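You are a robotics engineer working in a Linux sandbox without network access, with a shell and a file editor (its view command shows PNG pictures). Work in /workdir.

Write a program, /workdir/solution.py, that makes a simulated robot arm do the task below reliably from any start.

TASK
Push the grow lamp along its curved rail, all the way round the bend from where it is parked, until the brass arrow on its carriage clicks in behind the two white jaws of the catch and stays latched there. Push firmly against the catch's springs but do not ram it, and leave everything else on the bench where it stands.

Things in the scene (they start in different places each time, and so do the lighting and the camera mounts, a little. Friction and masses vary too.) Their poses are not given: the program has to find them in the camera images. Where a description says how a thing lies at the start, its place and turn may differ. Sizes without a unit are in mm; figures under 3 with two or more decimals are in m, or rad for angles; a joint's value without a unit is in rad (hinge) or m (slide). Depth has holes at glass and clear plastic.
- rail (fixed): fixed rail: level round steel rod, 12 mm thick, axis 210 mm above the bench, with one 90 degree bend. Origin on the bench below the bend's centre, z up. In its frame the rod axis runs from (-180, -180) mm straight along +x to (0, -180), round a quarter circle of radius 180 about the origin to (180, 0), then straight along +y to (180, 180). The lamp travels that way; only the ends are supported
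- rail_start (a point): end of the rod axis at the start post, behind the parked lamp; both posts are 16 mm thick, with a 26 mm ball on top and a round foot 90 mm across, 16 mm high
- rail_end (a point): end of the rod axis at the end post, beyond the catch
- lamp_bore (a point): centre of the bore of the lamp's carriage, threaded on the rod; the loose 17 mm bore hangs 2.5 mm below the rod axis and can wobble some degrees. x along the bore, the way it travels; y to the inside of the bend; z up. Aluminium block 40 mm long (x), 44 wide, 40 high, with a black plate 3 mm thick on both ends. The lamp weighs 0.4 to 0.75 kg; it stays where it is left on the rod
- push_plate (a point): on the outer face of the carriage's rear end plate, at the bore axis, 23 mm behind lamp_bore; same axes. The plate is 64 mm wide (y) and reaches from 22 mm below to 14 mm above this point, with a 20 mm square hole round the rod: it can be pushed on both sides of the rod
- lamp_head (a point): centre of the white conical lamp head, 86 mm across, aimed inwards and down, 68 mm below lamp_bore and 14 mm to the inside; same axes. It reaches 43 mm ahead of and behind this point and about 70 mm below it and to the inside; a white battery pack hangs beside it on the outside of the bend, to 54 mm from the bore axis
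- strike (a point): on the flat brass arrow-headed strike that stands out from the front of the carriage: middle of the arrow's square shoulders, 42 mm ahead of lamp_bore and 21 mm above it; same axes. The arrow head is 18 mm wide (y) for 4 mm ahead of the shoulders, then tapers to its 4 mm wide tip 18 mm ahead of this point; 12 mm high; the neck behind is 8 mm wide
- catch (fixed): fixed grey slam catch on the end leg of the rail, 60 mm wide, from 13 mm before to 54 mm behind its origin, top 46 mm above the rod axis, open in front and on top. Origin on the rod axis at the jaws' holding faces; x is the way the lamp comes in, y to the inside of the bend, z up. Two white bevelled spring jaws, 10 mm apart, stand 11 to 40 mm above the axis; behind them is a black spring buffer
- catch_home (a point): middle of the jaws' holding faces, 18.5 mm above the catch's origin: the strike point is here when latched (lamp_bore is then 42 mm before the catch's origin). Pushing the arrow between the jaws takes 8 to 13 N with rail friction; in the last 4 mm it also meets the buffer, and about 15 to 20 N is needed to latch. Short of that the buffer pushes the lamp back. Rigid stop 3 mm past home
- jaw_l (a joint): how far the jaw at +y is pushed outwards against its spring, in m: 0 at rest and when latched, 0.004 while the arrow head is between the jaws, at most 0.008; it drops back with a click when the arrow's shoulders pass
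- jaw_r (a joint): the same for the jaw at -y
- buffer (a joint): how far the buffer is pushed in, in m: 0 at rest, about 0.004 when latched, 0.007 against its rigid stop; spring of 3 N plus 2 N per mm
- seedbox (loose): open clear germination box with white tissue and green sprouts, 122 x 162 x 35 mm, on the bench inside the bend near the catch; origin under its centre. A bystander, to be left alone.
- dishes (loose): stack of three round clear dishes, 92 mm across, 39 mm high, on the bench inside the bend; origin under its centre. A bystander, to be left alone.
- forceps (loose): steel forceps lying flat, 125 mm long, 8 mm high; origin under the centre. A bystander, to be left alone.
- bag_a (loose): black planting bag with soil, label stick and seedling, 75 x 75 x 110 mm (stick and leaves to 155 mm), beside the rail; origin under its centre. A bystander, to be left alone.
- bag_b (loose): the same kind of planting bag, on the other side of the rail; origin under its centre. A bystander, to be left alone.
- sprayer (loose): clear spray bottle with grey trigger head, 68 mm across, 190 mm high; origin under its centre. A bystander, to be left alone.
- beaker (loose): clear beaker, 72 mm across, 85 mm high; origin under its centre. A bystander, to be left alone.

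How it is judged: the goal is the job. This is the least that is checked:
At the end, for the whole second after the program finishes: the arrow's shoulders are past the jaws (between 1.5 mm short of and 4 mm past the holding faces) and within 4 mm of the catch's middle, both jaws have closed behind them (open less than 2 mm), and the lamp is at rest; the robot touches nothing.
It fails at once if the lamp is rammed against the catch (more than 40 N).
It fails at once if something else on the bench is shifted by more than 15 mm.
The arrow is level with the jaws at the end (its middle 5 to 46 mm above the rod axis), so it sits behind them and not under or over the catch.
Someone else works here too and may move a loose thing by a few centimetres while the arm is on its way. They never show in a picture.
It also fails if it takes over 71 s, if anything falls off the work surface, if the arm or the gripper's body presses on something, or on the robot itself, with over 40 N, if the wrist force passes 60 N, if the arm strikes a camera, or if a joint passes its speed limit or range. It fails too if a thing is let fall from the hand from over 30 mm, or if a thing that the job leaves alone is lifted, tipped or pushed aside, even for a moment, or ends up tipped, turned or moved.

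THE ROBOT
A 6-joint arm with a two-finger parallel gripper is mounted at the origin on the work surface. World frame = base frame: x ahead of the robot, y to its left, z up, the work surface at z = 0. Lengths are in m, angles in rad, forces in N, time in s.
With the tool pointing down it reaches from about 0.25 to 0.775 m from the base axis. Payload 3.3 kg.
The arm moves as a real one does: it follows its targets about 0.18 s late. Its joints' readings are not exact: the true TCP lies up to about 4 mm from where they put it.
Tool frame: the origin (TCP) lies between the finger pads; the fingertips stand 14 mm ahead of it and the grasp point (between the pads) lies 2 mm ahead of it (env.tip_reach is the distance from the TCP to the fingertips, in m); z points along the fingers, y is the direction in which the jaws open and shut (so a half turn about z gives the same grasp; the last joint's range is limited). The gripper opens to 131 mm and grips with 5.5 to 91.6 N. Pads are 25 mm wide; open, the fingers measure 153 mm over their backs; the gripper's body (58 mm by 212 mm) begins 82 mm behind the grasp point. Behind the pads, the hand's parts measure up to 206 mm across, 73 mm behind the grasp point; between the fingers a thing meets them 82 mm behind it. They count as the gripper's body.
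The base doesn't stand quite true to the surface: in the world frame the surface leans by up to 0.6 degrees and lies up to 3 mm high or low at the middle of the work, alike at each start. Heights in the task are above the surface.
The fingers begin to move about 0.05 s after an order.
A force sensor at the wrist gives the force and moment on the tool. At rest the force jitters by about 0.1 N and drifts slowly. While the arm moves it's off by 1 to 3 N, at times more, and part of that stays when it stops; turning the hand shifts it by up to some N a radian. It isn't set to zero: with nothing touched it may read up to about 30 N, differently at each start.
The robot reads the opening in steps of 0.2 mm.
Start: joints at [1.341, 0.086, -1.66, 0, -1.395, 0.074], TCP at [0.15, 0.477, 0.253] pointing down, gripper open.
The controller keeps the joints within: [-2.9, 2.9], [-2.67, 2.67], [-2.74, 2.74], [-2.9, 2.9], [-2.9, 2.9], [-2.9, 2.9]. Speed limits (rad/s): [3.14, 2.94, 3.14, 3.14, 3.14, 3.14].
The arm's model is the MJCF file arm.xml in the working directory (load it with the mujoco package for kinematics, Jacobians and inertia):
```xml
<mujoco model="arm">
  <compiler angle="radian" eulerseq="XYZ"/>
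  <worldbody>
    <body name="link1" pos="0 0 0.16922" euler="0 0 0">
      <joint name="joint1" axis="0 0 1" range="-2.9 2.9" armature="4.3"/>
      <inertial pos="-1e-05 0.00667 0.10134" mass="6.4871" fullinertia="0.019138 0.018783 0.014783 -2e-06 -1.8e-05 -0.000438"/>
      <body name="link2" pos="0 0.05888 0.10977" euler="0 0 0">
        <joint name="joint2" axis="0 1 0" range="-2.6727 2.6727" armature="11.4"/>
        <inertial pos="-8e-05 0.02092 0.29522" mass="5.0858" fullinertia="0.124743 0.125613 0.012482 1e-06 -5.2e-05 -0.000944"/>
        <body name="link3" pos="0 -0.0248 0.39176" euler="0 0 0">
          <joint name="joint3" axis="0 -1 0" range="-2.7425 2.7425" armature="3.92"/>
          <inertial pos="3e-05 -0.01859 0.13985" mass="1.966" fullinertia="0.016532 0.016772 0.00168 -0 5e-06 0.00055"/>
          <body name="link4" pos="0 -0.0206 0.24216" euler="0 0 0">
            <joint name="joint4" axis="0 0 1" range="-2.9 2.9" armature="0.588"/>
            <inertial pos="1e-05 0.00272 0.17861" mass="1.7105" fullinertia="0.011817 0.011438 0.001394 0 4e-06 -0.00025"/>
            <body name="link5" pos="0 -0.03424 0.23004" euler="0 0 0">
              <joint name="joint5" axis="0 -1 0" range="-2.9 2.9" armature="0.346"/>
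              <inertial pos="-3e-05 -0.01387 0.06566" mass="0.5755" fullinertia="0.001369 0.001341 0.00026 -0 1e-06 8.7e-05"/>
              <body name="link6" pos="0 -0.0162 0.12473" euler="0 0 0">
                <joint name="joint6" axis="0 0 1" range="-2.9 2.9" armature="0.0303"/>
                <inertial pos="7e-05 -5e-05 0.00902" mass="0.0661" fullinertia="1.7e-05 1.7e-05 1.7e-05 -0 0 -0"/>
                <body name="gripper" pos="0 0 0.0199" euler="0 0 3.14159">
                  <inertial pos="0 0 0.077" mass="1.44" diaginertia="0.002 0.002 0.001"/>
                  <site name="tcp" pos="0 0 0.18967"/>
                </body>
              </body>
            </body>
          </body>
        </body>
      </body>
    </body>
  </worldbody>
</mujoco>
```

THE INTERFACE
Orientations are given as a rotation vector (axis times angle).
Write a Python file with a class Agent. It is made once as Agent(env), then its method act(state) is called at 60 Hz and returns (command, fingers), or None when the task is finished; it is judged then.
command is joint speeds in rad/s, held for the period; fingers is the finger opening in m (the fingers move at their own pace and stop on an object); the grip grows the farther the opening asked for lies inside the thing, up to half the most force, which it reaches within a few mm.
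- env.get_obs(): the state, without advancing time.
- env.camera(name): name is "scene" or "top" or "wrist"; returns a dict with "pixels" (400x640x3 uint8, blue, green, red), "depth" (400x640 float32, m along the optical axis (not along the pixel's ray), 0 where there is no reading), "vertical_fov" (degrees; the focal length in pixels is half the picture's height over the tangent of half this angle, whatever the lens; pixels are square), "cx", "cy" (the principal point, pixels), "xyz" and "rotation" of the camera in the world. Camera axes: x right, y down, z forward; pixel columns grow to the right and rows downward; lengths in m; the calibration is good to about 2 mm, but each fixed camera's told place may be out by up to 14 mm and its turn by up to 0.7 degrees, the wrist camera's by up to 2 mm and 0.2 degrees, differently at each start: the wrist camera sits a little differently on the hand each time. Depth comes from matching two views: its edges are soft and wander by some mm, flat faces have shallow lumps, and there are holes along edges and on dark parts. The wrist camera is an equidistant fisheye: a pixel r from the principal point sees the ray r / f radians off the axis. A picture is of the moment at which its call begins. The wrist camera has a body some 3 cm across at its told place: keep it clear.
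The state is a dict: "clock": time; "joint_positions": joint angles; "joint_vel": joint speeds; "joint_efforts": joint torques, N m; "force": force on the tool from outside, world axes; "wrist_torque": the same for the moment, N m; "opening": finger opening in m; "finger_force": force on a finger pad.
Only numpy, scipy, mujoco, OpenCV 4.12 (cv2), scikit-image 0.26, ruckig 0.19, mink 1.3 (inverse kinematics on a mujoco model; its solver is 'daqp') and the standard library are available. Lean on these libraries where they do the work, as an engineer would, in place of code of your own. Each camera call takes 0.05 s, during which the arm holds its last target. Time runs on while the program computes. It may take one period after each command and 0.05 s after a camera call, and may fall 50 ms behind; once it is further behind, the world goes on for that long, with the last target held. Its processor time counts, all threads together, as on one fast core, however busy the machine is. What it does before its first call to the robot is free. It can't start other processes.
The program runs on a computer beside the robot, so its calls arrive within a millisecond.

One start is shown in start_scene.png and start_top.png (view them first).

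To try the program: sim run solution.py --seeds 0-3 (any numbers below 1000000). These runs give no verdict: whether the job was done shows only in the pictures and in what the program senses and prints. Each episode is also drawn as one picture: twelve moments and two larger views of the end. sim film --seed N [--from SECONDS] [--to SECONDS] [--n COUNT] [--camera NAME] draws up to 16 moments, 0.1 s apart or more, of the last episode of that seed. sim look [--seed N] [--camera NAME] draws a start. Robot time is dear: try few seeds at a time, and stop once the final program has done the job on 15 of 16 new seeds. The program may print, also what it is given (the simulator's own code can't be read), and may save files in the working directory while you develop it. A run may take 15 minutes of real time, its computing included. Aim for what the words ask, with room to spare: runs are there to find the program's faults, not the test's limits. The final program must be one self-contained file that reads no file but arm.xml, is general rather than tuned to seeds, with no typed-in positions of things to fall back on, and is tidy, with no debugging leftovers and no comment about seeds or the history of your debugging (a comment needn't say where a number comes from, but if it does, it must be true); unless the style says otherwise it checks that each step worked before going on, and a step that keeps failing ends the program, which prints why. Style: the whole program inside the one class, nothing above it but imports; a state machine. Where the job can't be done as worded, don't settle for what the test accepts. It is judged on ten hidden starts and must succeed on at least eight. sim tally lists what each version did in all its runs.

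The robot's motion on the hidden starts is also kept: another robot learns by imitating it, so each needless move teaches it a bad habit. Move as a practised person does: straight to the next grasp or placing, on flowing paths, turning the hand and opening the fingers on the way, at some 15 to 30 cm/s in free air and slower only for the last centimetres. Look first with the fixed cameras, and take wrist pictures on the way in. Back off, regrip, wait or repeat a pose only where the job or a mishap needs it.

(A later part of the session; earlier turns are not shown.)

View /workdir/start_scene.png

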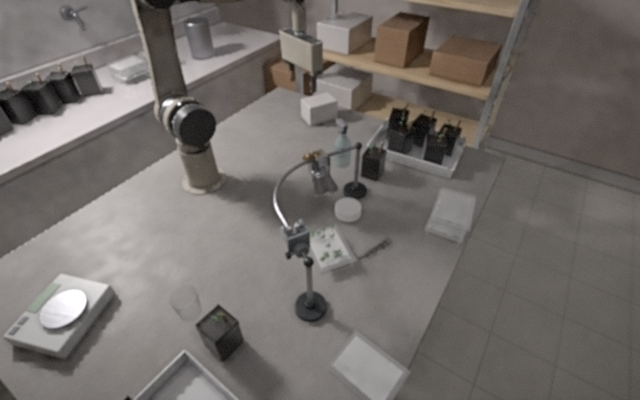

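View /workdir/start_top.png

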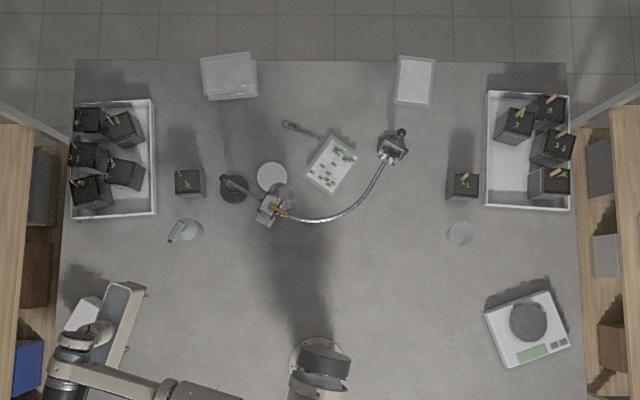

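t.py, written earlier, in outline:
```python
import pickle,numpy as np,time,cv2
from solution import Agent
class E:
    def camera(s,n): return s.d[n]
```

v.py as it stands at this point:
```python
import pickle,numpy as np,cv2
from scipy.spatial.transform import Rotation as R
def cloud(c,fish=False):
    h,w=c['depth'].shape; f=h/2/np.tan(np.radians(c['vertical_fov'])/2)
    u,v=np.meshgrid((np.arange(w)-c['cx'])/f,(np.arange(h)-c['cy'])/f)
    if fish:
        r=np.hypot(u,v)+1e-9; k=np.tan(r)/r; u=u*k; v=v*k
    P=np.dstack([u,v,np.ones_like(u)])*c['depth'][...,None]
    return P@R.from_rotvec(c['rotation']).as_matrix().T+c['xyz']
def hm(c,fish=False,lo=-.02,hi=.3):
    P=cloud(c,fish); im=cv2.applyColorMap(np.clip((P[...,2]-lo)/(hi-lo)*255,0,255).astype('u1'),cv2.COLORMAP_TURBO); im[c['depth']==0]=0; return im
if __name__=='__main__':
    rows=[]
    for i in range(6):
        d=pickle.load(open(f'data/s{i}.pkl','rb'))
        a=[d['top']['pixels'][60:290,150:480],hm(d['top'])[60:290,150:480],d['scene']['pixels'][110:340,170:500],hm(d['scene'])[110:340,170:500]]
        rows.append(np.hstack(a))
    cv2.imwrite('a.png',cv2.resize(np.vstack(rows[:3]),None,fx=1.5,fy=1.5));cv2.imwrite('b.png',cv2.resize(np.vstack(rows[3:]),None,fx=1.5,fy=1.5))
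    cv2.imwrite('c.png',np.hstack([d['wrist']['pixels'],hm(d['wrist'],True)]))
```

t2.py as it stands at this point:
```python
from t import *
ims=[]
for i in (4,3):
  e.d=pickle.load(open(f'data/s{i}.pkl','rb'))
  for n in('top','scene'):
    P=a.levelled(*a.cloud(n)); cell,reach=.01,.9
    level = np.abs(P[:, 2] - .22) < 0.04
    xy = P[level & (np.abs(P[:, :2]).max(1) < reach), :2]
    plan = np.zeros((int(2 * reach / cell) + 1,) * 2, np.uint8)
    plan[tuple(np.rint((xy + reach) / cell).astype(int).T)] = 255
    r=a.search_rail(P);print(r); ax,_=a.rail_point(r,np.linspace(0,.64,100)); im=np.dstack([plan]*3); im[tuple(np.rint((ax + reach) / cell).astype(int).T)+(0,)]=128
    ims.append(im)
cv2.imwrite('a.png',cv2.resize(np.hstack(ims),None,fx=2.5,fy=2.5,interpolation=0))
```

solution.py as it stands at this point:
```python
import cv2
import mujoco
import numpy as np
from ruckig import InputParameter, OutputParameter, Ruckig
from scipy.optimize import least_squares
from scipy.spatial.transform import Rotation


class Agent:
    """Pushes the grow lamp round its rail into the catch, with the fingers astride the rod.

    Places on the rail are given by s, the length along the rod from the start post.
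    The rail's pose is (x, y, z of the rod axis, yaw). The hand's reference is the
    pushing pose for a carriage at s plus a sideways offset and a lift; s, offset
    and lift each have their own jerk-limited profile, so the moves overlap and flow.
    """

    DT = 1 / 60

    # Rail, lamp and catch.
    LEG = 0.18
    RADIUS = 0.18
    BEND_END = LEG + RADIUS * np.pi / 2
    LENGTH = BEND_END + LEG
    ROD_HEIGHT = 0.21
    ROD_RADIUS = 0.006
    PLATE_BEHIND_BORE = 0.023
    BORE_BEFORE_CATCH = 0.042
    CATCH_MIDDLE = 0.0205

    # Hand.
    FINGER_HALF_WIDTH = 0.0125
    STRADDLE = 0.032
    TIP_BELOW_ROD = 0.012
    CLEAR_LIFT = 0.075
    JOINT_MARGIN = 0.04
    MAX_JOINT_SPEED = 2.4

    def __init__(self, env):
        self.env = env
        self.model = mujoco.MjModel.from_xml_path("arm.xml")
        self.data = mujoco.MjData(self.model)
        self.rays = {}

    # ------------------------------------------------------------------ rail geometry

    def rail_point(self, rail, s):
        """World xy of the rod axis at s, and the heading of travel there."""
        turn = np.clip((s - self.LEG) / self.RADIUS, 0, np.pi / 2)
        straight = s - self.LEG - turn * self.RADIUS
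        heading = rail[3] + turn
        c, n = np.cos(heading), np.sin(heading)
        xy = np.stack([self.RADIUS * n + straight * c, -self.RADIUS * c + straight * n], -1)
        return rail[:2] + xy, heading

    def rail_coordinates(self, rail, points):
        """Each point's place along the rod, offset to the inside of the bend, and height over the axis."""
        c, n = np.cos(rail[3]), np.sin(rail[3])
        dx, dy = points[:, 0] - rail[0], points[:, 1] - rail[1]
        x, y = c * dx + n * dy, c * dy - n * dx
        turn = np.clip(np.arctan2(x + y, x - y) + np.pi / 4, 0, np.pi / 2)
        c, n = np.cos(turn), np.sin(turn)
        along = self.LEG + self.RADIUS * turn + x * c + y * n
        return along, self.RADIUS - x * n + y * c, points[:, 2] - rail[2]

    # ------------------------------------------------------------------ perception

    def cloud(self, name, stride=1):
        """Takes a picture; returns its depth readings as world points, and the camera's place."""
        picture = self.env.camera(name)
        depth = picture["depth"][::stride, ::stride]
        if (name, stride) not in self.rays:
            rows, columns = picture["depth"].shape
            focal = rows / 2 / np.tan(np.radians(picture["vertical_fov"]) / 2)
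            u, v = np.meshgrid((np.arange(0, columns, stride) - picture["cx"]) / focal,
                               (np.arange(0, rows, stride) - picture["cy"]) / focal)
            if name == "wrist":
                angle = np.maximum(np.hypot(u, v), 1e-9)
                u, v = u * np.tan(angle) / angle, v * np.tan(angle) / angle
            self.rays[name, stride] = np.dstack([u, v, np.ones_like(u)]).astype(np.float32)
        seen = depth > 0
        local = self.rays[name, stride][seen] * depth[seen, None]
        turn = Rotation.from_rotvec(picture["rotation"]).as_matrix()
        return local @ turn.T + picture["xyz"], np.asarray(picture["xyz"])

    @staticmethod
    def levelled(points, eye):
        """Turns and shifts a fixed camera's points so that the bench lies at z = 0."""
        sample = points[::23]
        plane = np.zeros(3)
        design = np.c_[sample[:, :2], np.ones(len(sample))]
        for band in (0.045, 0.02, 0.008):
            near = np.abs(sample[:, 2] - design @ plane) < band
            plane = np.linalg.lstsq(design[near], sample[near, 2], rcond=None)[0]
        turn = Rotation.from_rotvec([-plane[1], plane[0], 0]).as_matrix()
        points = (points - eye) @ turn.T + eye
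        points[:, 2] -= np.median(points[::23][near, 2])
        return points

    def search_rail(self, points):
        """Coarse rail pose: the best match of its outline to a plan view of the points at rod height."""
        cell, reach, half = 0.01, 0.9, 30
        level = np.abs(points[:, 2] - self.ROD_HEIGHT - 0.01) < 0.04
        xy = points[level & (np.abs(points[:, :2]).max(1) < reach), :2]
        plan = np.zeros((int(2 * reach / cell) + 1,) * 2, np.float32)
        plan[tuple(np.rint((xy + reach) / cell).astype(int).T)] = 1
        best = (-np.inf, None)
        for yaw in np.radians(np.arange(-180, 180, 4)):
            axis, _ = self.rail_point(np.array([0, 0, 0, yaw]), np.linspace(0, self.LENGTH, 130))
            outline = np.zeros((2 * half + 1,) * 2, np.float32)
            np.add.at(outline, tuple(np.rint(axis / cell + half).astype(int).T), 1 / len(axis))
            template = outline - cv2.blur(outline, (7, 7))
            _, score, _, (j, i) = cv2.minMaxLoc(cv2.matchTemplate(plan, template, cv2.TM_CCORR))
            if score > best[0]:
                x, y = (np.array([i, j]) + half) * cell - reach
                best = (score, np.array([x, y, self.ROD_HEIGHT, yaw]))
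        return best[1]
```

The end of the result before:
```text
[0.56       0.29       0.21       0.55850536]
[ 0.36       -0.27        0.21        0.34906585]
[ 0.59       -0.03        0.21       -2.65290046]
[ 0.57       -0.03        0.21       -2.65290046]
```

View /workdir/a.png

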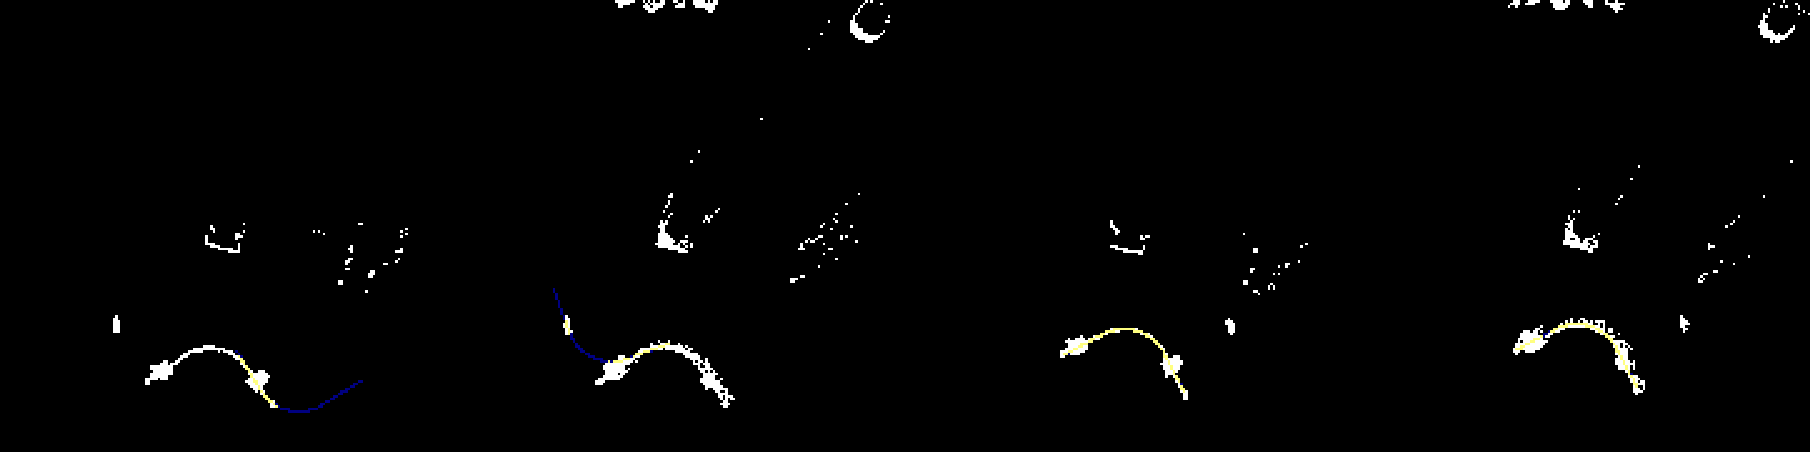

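```bash
cd /workdir; python3 - <<'E'
s=open('solution.py').read()
s=s.replace("import mujoco\n","import mink\nimport mujoco\n")
s=s.replace("cell, reach, half = 0.01, 0.9, 30","cell, reach, half = 0.01, 0.9, 27")
s=s.replace("""        best = (-np.inf, None)
""","""        plan = np.pad(plan, half)
        best = (-np.inf, None)
""").replace("(np.array([i, j]) + half) * cell - reach","np.array([i, j]) * cell - reach").replace("0.9, 27","0.9, 30")
s+='''
    def fit_rail(self, rail, points, eye):
        """Fits x, y and yaw to the bare rod and the two balls, each ray cut at the rod's height."""
        points = points[np.abs(points[:, 2] - rail[2]) < 0.02]
        points = eye + (points - eye) * ((rail[2] - eye[2]) / (points[:, 2:] - eye[2]))
        for gate in (0.025, 0.015):
            along, side, _ = self.rail_coordinates(rail, points)
            wide = along[(np.abs(side) > 0.014) & (np.abs(side) < 0.03)]
            counts, edges = np.histogram(wide, np.arange(-0.05, self.LENGTH + 0.05, 0.01))
            bare = np.interp(along, edges[:-1] + 0.005, counts) < 3
            rod = points[bare & (np.abs(side) < gate) & (along > 0.02) & (along < self.LENGTH - 0.02)]
            near = along[np.abs(side) < gate]
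            ends = np.sort(near[(near > -0.05) & (near < self.LENGTH + 0.05)])[[2, -3]]
            tips, _ = self.rail_point(rail, ends)
            tips = np.c_[tips, [rail[2]] * 2]

            def errors(p):
                pose = np.array([p[0], p[1], rail[2], p[2]])
                return np.r_[self.rail_coordinates(pose, rod)[1],
                             np.repeat(self.rail_coordinates(pose, tips)[0].mean() - self.LENGTH / 2, 60)]

            x, y, yaw = least_squares(errors, rail[[0, 1, 3]], loss="soft_l1", f_scale=0.004).x
            rail = np.array([x, y, rail[2], yaw])
        return rail
'''
open('solution.py','w').write(s)
E
cat > t3.py <<'E'
from t import *
for i in range(6):
  e.d=pickle.load(open(f'data/s{i}.pkl','rb'))
  for n in('top','scene'):
    P,eye=a.cloud(n);P=a.levelled(P,eye); r=a.search_rail(P); r=a.fit_rail(r,P,eye)
    s,d,h=a.rail_coordinates(r,P)
    k=(s>.03)&(s<.35)&(abs(d)>.01)&(abs(d)<.022)&(h>.004)&(h<.035); k2=(s>.46)&(s<.63)&(abs(d)<.03)&(h>.022)&(h<.06)
    print(i,n,r.round(4),np.degrees(r[3]).round(2),k.sum(),np.percentile(s[k],[5,50,95]).round(4),k2.sum(),np.percentile(s[k2],[2,50,98]).round(4))
E
python3 t3.py
cat > dev0.py <<'E'
import sys,pickle,os,numpy as np,mink,mujoco
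sys.path.insert(0,'/workdir')
from ruckig import *
import solution
from scipy.spatial.transform import Rotation
class Agent(solution.Agent):
    def __init__(s,env):
        super().__init__(env); s.g=None; s.log=[]; s.pics=[]
    def act(s,st):
        s.st=st
        if s.g is None: s.g=s.run()
        return next(s.g,None)
    def run(s):
        top=s.env.camera('top'); 
        P,eye=s.cloud('top');P=s.levelled(P,eye); r=s.fit_rail(s.search_rail(P),P,eye)
        cfg=mink.Configuration(s.model,s.st['joint_positions']); task=mink.FrameTask('tcp','site',1.,1.)
        T=cfg.get_transform_frame_to_world('tcp','site'); p0=T.translation(); R0=T.rotation().as_matrix(); y0=np.arctan2(R0[1,0],R0[0,0]); print(R0.round(2),p0)
        xy,h=s.rail_point(r,.085)
        y1=y0+(h-y0+np.pi/2)%np.pi-np.pi/2
        if r[3]>-2.2: y1-=np.pi
        N=130
        for i in range(N+40):
            u=min(i/N,1); w=u**3*(10-15*u+6*u*u); u2=min(2*u,1);w2=u2*u2*(3-2*u2)
            p=np.r_[p0[:2]+w*(xy-p0[:2]),p0[2]+w2*(.30-p0[2])]; R=Rotation.from_euler('z',y0+w*(y1-y0)).as_matrix()@np.diag([1,-1,-1.])
            task.set_target(mink.SE3.from_rotation_and_translation(mink.SO3.from_matrix(R),p))
            v=mink.solve_ik(cfg,[task],1/60,'daqp',1e-9); cfg.integrate_inplace(v,1/60)
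            s.log.append((s.st,cfg.q,v))
            yield v,.032
            if i in(55,70,85,100,N+38): s.pics.append((s.st,s.env.camera('wrist')))
        pickle.dump(dict(log=s.log,pics=s.pics,rail=r,top=top),open('data/w%d.pkl'%int(-np.degrees(r[3])),'wb'))
E
sim run dev0.py --seeds 0-2; ls data pics
```

```text
0 top [ 0.5801  0.0147  0.21   -2.0015] -114.68 89 [0.1268 0.1439 0.1595] 215 [0.5385 0.5648 0.5887]
0 scene [ 0.5834  0.0033  0.21   -1.9903] -114.03 73 [0.122  0.1453 0.1646] 327 [0.5331 0.5718 0.5829]
1 top [ 0.5553  0.0402  0.21   -2.7513] -157.64 125 [0.1265 0.1447 0.1602] 207 [0.5645 0.5902 0.6132]
1 scene [ 0.5419  0.0335  0.21   -2.7145] -155.53 83 [0.1127 0.1316 0.1562] 262 [0.5519 0.5879 0.5956]
2 top [ 0.5663  0.046   0.21   -2.292 ] -131.32 98 [0.1376 0.1553 0.1726] 189 [0.5402 0.5674 0.5877]
2 scene [ 0.5525  0.0485  0.21   -2.2595] -129.46 52 [0.1261 0.1446 0.1639] 228 [0.5266 0.5746 0.5789]
3 top [ 0.589  -0.0285  0.21   -2.6934] -154.32 106 [0.112  0.1294 0.1483] 187 [0.556  0.582  0.6051]
3 scene [ 0.5753 -0.0274  0.21   -2.6576] -152.27 78 [0.1014 0.1205 0.1417] 290 [0.5407 0.5829 0.5926]
4 top [ 0.6653 -0.0653  0.21   -2.5507] -146.14 110 [0.0982 0.1174 0.1335] 200 [0.5408 0.5672 0.5899]
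4 scene [ 0.6648 -0.0648  0.21   -2.499 ] -143.18 84 [0.0877 0.1101 0.1327] 298 [0.5264 0.5706 0.5768]
5 top [ 0.5912  0.1108  0.21   -2.6996] -154.68 110 [0.1426 0.1603 0.176 ] 174 [0.5357 0.5606 0.5851]
5 scene [ 0.5832  0.1084  0.21   -2.6652] -152.7 76 [0.1334 0.1524 0.1745] 225 [0.5227 0.5691 0.5744]
seed 0: ran (4.53 s, 0.05 s of it while the program computed)
  peaks (forces smoothed over 0.04 s; joint_speed as a share of its limit): {'wrist_N': 1.9, 'joint_speed': 0.24}
  printed:
    [[ 0.3   0.95 -0.  ]
     [ 0.95 -0.3  -0.  ]
     [-0.   -0.   -1.  ]] [0.14947792 0.47689779 0.25207643]
seed 1: ran (4.53 s, 0.05 s of it while the program computed)
  peaks (forces smoothed over 0.04 s; joint_speed as a share of its limit): {'wrist_N': 1.74, 'joint_speed': 0.6}
  printed:
    [[ 0.3   0.95 -0.  ]
     [ 0.95 -0.3  -0.  ]
     [-0.   -0.   -1.  ]] [0.14947728 0.47689682 0.25207397]
seed 2: ran (4.53 s, 0.05 s of it while the program computed)
  peaks (forces smoothed over 0.04 s; joint_speed as a share of its limit): {'wrist_N': 2.12, 'joint_speed': 0.28}
  printed:
    [[ 0.3   0.95 -0.  ]
     [ 0.95 -0.3  -0.  ]
     [-0.   -0.   -1.  ]] [0.14947506 0.47689721 0.25207452]
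seed 0 drawn, picture: /workdir/pics/film_9_0.png
seed 1 drawn, picture: /workdir/pics/film_9_1.png
seed 2 drawn, picture: /workdir/pics/film_9_2.png
3 run
data:
s0.pkl
s1.pkl
s2.pkl
s3.pkl
s4.pkl
s5.pkl
w114.pkl
w154.pkl
w157.pkl

pics:
film_9_0.png
film_9_1.png
film_9_2.png
```

```bash
cd /workdir; cat > t4.py <<'E'
from t import *
from v import hm
rows=[]
for n in (114,154,157):
    D=pickle.load(open(f'data/w{n}.pkl','rb'))
    rows.append(np.hstack([c['pixels'] for _,c in D['pics'][1:]]))
    rows.append(np.hstack([hm(c,True) for _,c in D['pics'][1:]]))
cv2.imwrite('a.png',cv2.resize(np.vstack(rows),None,fx=.75,fy=.75,interpolation=cv2.INTER_AREA))
D=pickle.load(open(f'data/w157.pkl','rb'))
for st,q,v in D['log'][40:110:2]+D['log'][110::8]: print(round(st['clock'],3),(q-st['joint_positions']).round(4),v[0].round(3),st['joint_vel'][0].round(3),(st['force']-D['log'][0][0]['force']).round(1))
for n in (114,154,157):
  D=pickle.load(open(f'data/w{n}.pkl','rb'));rows=[]
  for st,c in D['pics']:
    e.d={'wrist':c}; P,eye=a.cloud('wrist'); rows.append(plan(a,D['rail'],P))
    Q=P[(abs(P[:,2])<.015)]; A=np.c_[Q[:,:2]-[.5,0],np.ones(len(Q))]; w=np.linalg.lstsq(A,Q[:,2],rcond=None)[0]
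    for _ in range(3): k=abs(A@w-Q[:,2])<.004; w=np.linalg.lstsq(A[k],Q[k,2],rcond=None)[0]
    print(n,eye.round(3),w.round(4))
  cv2.imwrite(f'p{n}.png',np.vstack(rows[1:]))
E
python3 t4.py
```

View /workdir/a.png

View /workdir/p157.png

View /workdir/p114.png

```text
0.817 [-0.0909 -0.0127  0.0112 -0.0001 -0.0253 -0.0094] -0.611 -0.405 [-2.6  0.   0.8]
0.85 [-0.0981 -0.011   0.0127 -0.0001 -0.0252 -0.0105] -0.647 -0.442 [ 0.  -1.4  0.2]
0.883 [-1.051e-01 -8.800e-03  1.450e-02 -1.000e-04 -2.500e-02 -1.150e-02] -0.68 -0.478 [-1.3 -0.7 -1. ]
0.917 [-1.119e-01 -6.200e-03  1.660e-02 -1.000e-04 -2.450e-02 -1.250e-02] -0.711 -0.519 [-0.5 -0.7 -2.1]
0.95 [-1.184e-01 -3.000e-03  1.900e-02 -1.000e-04 -2.390e-02 -1.340e-02] -0.738 -0.557 [-0.7 -1.3 -1.3]
0.983 [-1.244e-01  7.000e-04  2.170e-02 -1.000e-04 -2.310e-02 -1.420e-02] -0.762 -0.595 [-1.2 -1.1 -1.7]
1.017 [-1.30e-01  4.80e-03  2.48e-02 -1.00e-04 -2.21e-02 -1.49e-02] -0.783 -0.631 [ 2.5  0.6 -0.2]
1.05 [-1.35e-01  9.30e-03  2.80e-02 -1.00e-04 -2.10e-02 -1.53e-02] -0.799 -0.662 [0.6 0.5 0.9]
1.083 [-1.393e-01  1.430e-02  3.150e-02 -1.000e-04 -1.970e-02 -1.560e-02] -0.81 -0.693 [0.7 2.4 0.6]
1.167 [-1.073e-01  2.010e-02  2.750e-02 -1.000e-04 -1.310e-02 -1.180e-02] -0.818 -0.673 [ 4.7 -2.  -0.8]
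1.2 [-1.139e-01  2.650e-02  3.140e-02 -1.000e-04 -1.240e-02 -1.220e-02] -0.821 -0.578 [4.7 0.3 0.1]
1.233 [-1.226e-01  3.330e-02  3.640e-02 -1.000e-04 -1.170e-02 -1.240e-02] -0.819 -0.558 [2.1 0.3 0.3]
1.267 [-1.308e-01  4.030e-02  4.170e-02 -1.000e-04 -1.070e-02 -1.220e-02] -0.813 -0.588 [0.5 0.1 0.2]
1.3 [-0.1372  0.047   0.047  -0.0002 -0.0095 -0.0117] -0.803 -0.64 [-1.1 -0.7 -0.3]
1.333 [-1.414e-01  5.340e-02  5.220e-02 -1.000e-04 -8.400e-03 -1.070e-02] -0.79 -0.691 [-0.8  0.1 -0.5]
1.367 [-1.436e-01  5.920e-02  5.740e-02 -1.000e-04 -7.800e-03 -9.400e-03] -0.772 -0.731 [ 1.7  2.6 -1.1]
1.45 [-1.058e-01  5.190e-02  4.770e-02 -1.000e-04 -5.700e-03 -5.400e-03] -0.751 -0.746 [ 4.1 -4.2  0.3]
1.483 [-0.107   0.0561  0.0525 -0.     -0.0062 -0.004 ] -0.728 -0.641 [ 6.5 -1.7  1.6]
1.517 [-1.107e-01  6.150e-02  5.920e-02 -1.000e-04 -7.200e-03 -2.500e-03] -0.702 -0.567 [ 5.4  0.1 -0.5]
1.55 [-1.148e-01  6.760e-02  6.680e-02 -1.000e-04 -8.200e-03 -8.000e-04] -0.673 -0.556 [2.8 0.  0.5]
1.583 [-1.176e-01  7.360e-02  7.420e-02 -1.000e-04 -9.100e-03  1.000e-03] -0.643 -0.58 [2.3 0.1 0.7]
1.617 [-1.184e-01  7.870e-02  8.050e-02 -1.000e-04 -1.010e-02  2.900e-03] -0.612 -0.61 [2.1 0.4 1.1]
1.65 [-1.173e-01  8.270e-02  8.550e-02 -1.000e-04 -1.120e-02  4.900e-03] -0.579 -0.63 [ 3.5 -0.4  2.3]
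1.683 [-1.145e-01  8.550e-02  8.910e-02 -1.000e-04 -1.230e-02  7.100e-03] -0.546 -0.64 [ 3.1 -2.  -0.5]
1.767 [-0.0799  0.0671  0.0685 -0.0001 -0.0106  0.0085] -0.512 -0.563 [ 5.5 -0.3 -0.9]
1.8 [-0.079   0.069   0.0719 -0.0001 -0.0121  0.0102] -0.477 -0.472 [ 4.8 -1.9 -0.3]
1.833 [-0.0793  0.0719  0.0767 -0.0001 -0.0136  0.0119] -0.443 -0.425 [ 5.2 -2.1  0. ]
1.867 [-0.0792  0.0748  0.0813 -0.0001 -0.0147  0.0133] -0.409 -0.419 [ 5.5 -3.   0.1]
1.9 [-0.078   0.0769  0.0845 -0.0001 -0.0154  0.0144] -0.375 -0.424 [ 5.  -2.9 -0.2]
1.933 [-0.0754  0.0776  0.0859 -0.0001 -0.0159  0.0152] -0.342 -0.428 [ 6.3 -2.6  0.5]
1.967 [-0.0717  0.0769  0.0853 -0.0001 -0.0162  0.0157] -0.309 -0.428 [ 6.3 -4.5 -0.3]
2.05 [-0.0471  0.0562  0.0598 -0.0001 -0.0123  0.0122] -0.277 -0.375 [ 8.2 -3.3  0.8]
2.083 [-0.044   0.0542  0.0581 -0.0001 -0.0127  0.0126] -0.247 -0.315 [ 6.4 -4.3  0.3]
2.117 [-0.042   0.0529  0.0574 -0.0001 -0.0132  0.0129] -0.217 -0.262 [ 5.5 -4.   1.4]
2.15 [-0.0401  0.052   0.0571 -0.0001 -0.0133  0.013 ] -0.188 -0.238 [ 4.8 -2.6 -0.9]
2.183 [-0.0379  0.0507  0.056  -0.0001 -0.013   0.0128] -0.161 -0.229 [ 4.  -3.1 -0.8]
2.317 [-0.0239  0.0373  0.0389 -0.0001 -0.0094  0.0094] -0.067 -0.181 [ 5.3 -2.4  2.2]
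2.45 [-0.0097  0.0172  0.0164 -0.0001 -0.0045  0.0046] -0.01 -0.093 [ 5.9 -3.4 -0.3]
2.583 [-0.0023  0.005   0.0042 -0.0001 -0.0013  0.0015] 0.0 -0.028 [ 5.8 -4.1 -0. ]
2.717 [-0.0009  0.0022  0.0011 -0.0001 -0.0002  0.0005] 0.0 -0.001 [ 5.7 -3.5 -0.2]
2.85 [-0.0007  0.0018  0.0003 -0.0001 -0.      0.0002] 0.0 -0.0 [ 5.5 -4.1  0. ]
2.983 [-0.0005  0.0012 -0.0001 -0.0001 -0.      0.0001] 0.0 -0.001 [ 5.6 -4.   0.1]
3.117 [-0.0002  0.0007 -0.0003 -0.0001 -0.      0.    ] 0.0 -0.002 [ 5.8 -4.1 -0.2]
114 [0.289 0.433 0.463] [-0.013  -0.0018 -0.0021]
114 [0.351 0.327 0.473] [-0.0128  0.     -0.0023]
114 [0.384 0.223 0.474] [-0.0127  0.0017 -0.0022]
114 [0.399 0.157 0.474] [-0.0121  0.0025 -0.002 ]
114 [0.415 0.117 0.471] [-0.0117  0.0032 -0.0017]
154 [0.298 0.464 0.461] [-0.011  -0.002  -0.0036]
154 [0.395 0.395 0.475] [-0.0116 -0.0005 -0.004 ]
154 [0.497 0.321 0.476] [-0.0119  0.001  -0.004 ]
154 [0.583 0.256 0.476] [-0.0118  0.0022 -0.0038]
154 [0.666 0.194 0.471] [-0.0116  0.003  -0.0035]
157 [0.294 0.479 0.461] [-0.015  -0.0009 -0.0035]
157 [0.387 0.422 0.475] [-0.0152  0.0012 -0.0036]
157 [0.484 0.362 0.476] [-0.0152  0.0031 -0.0034]
157 [0.567 0.308 0.476] [-0.0147  0.0046 -0.003 ]
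157 [0.645 0.258 0.471] [-0.0142  0.0058 -0.0026]
```

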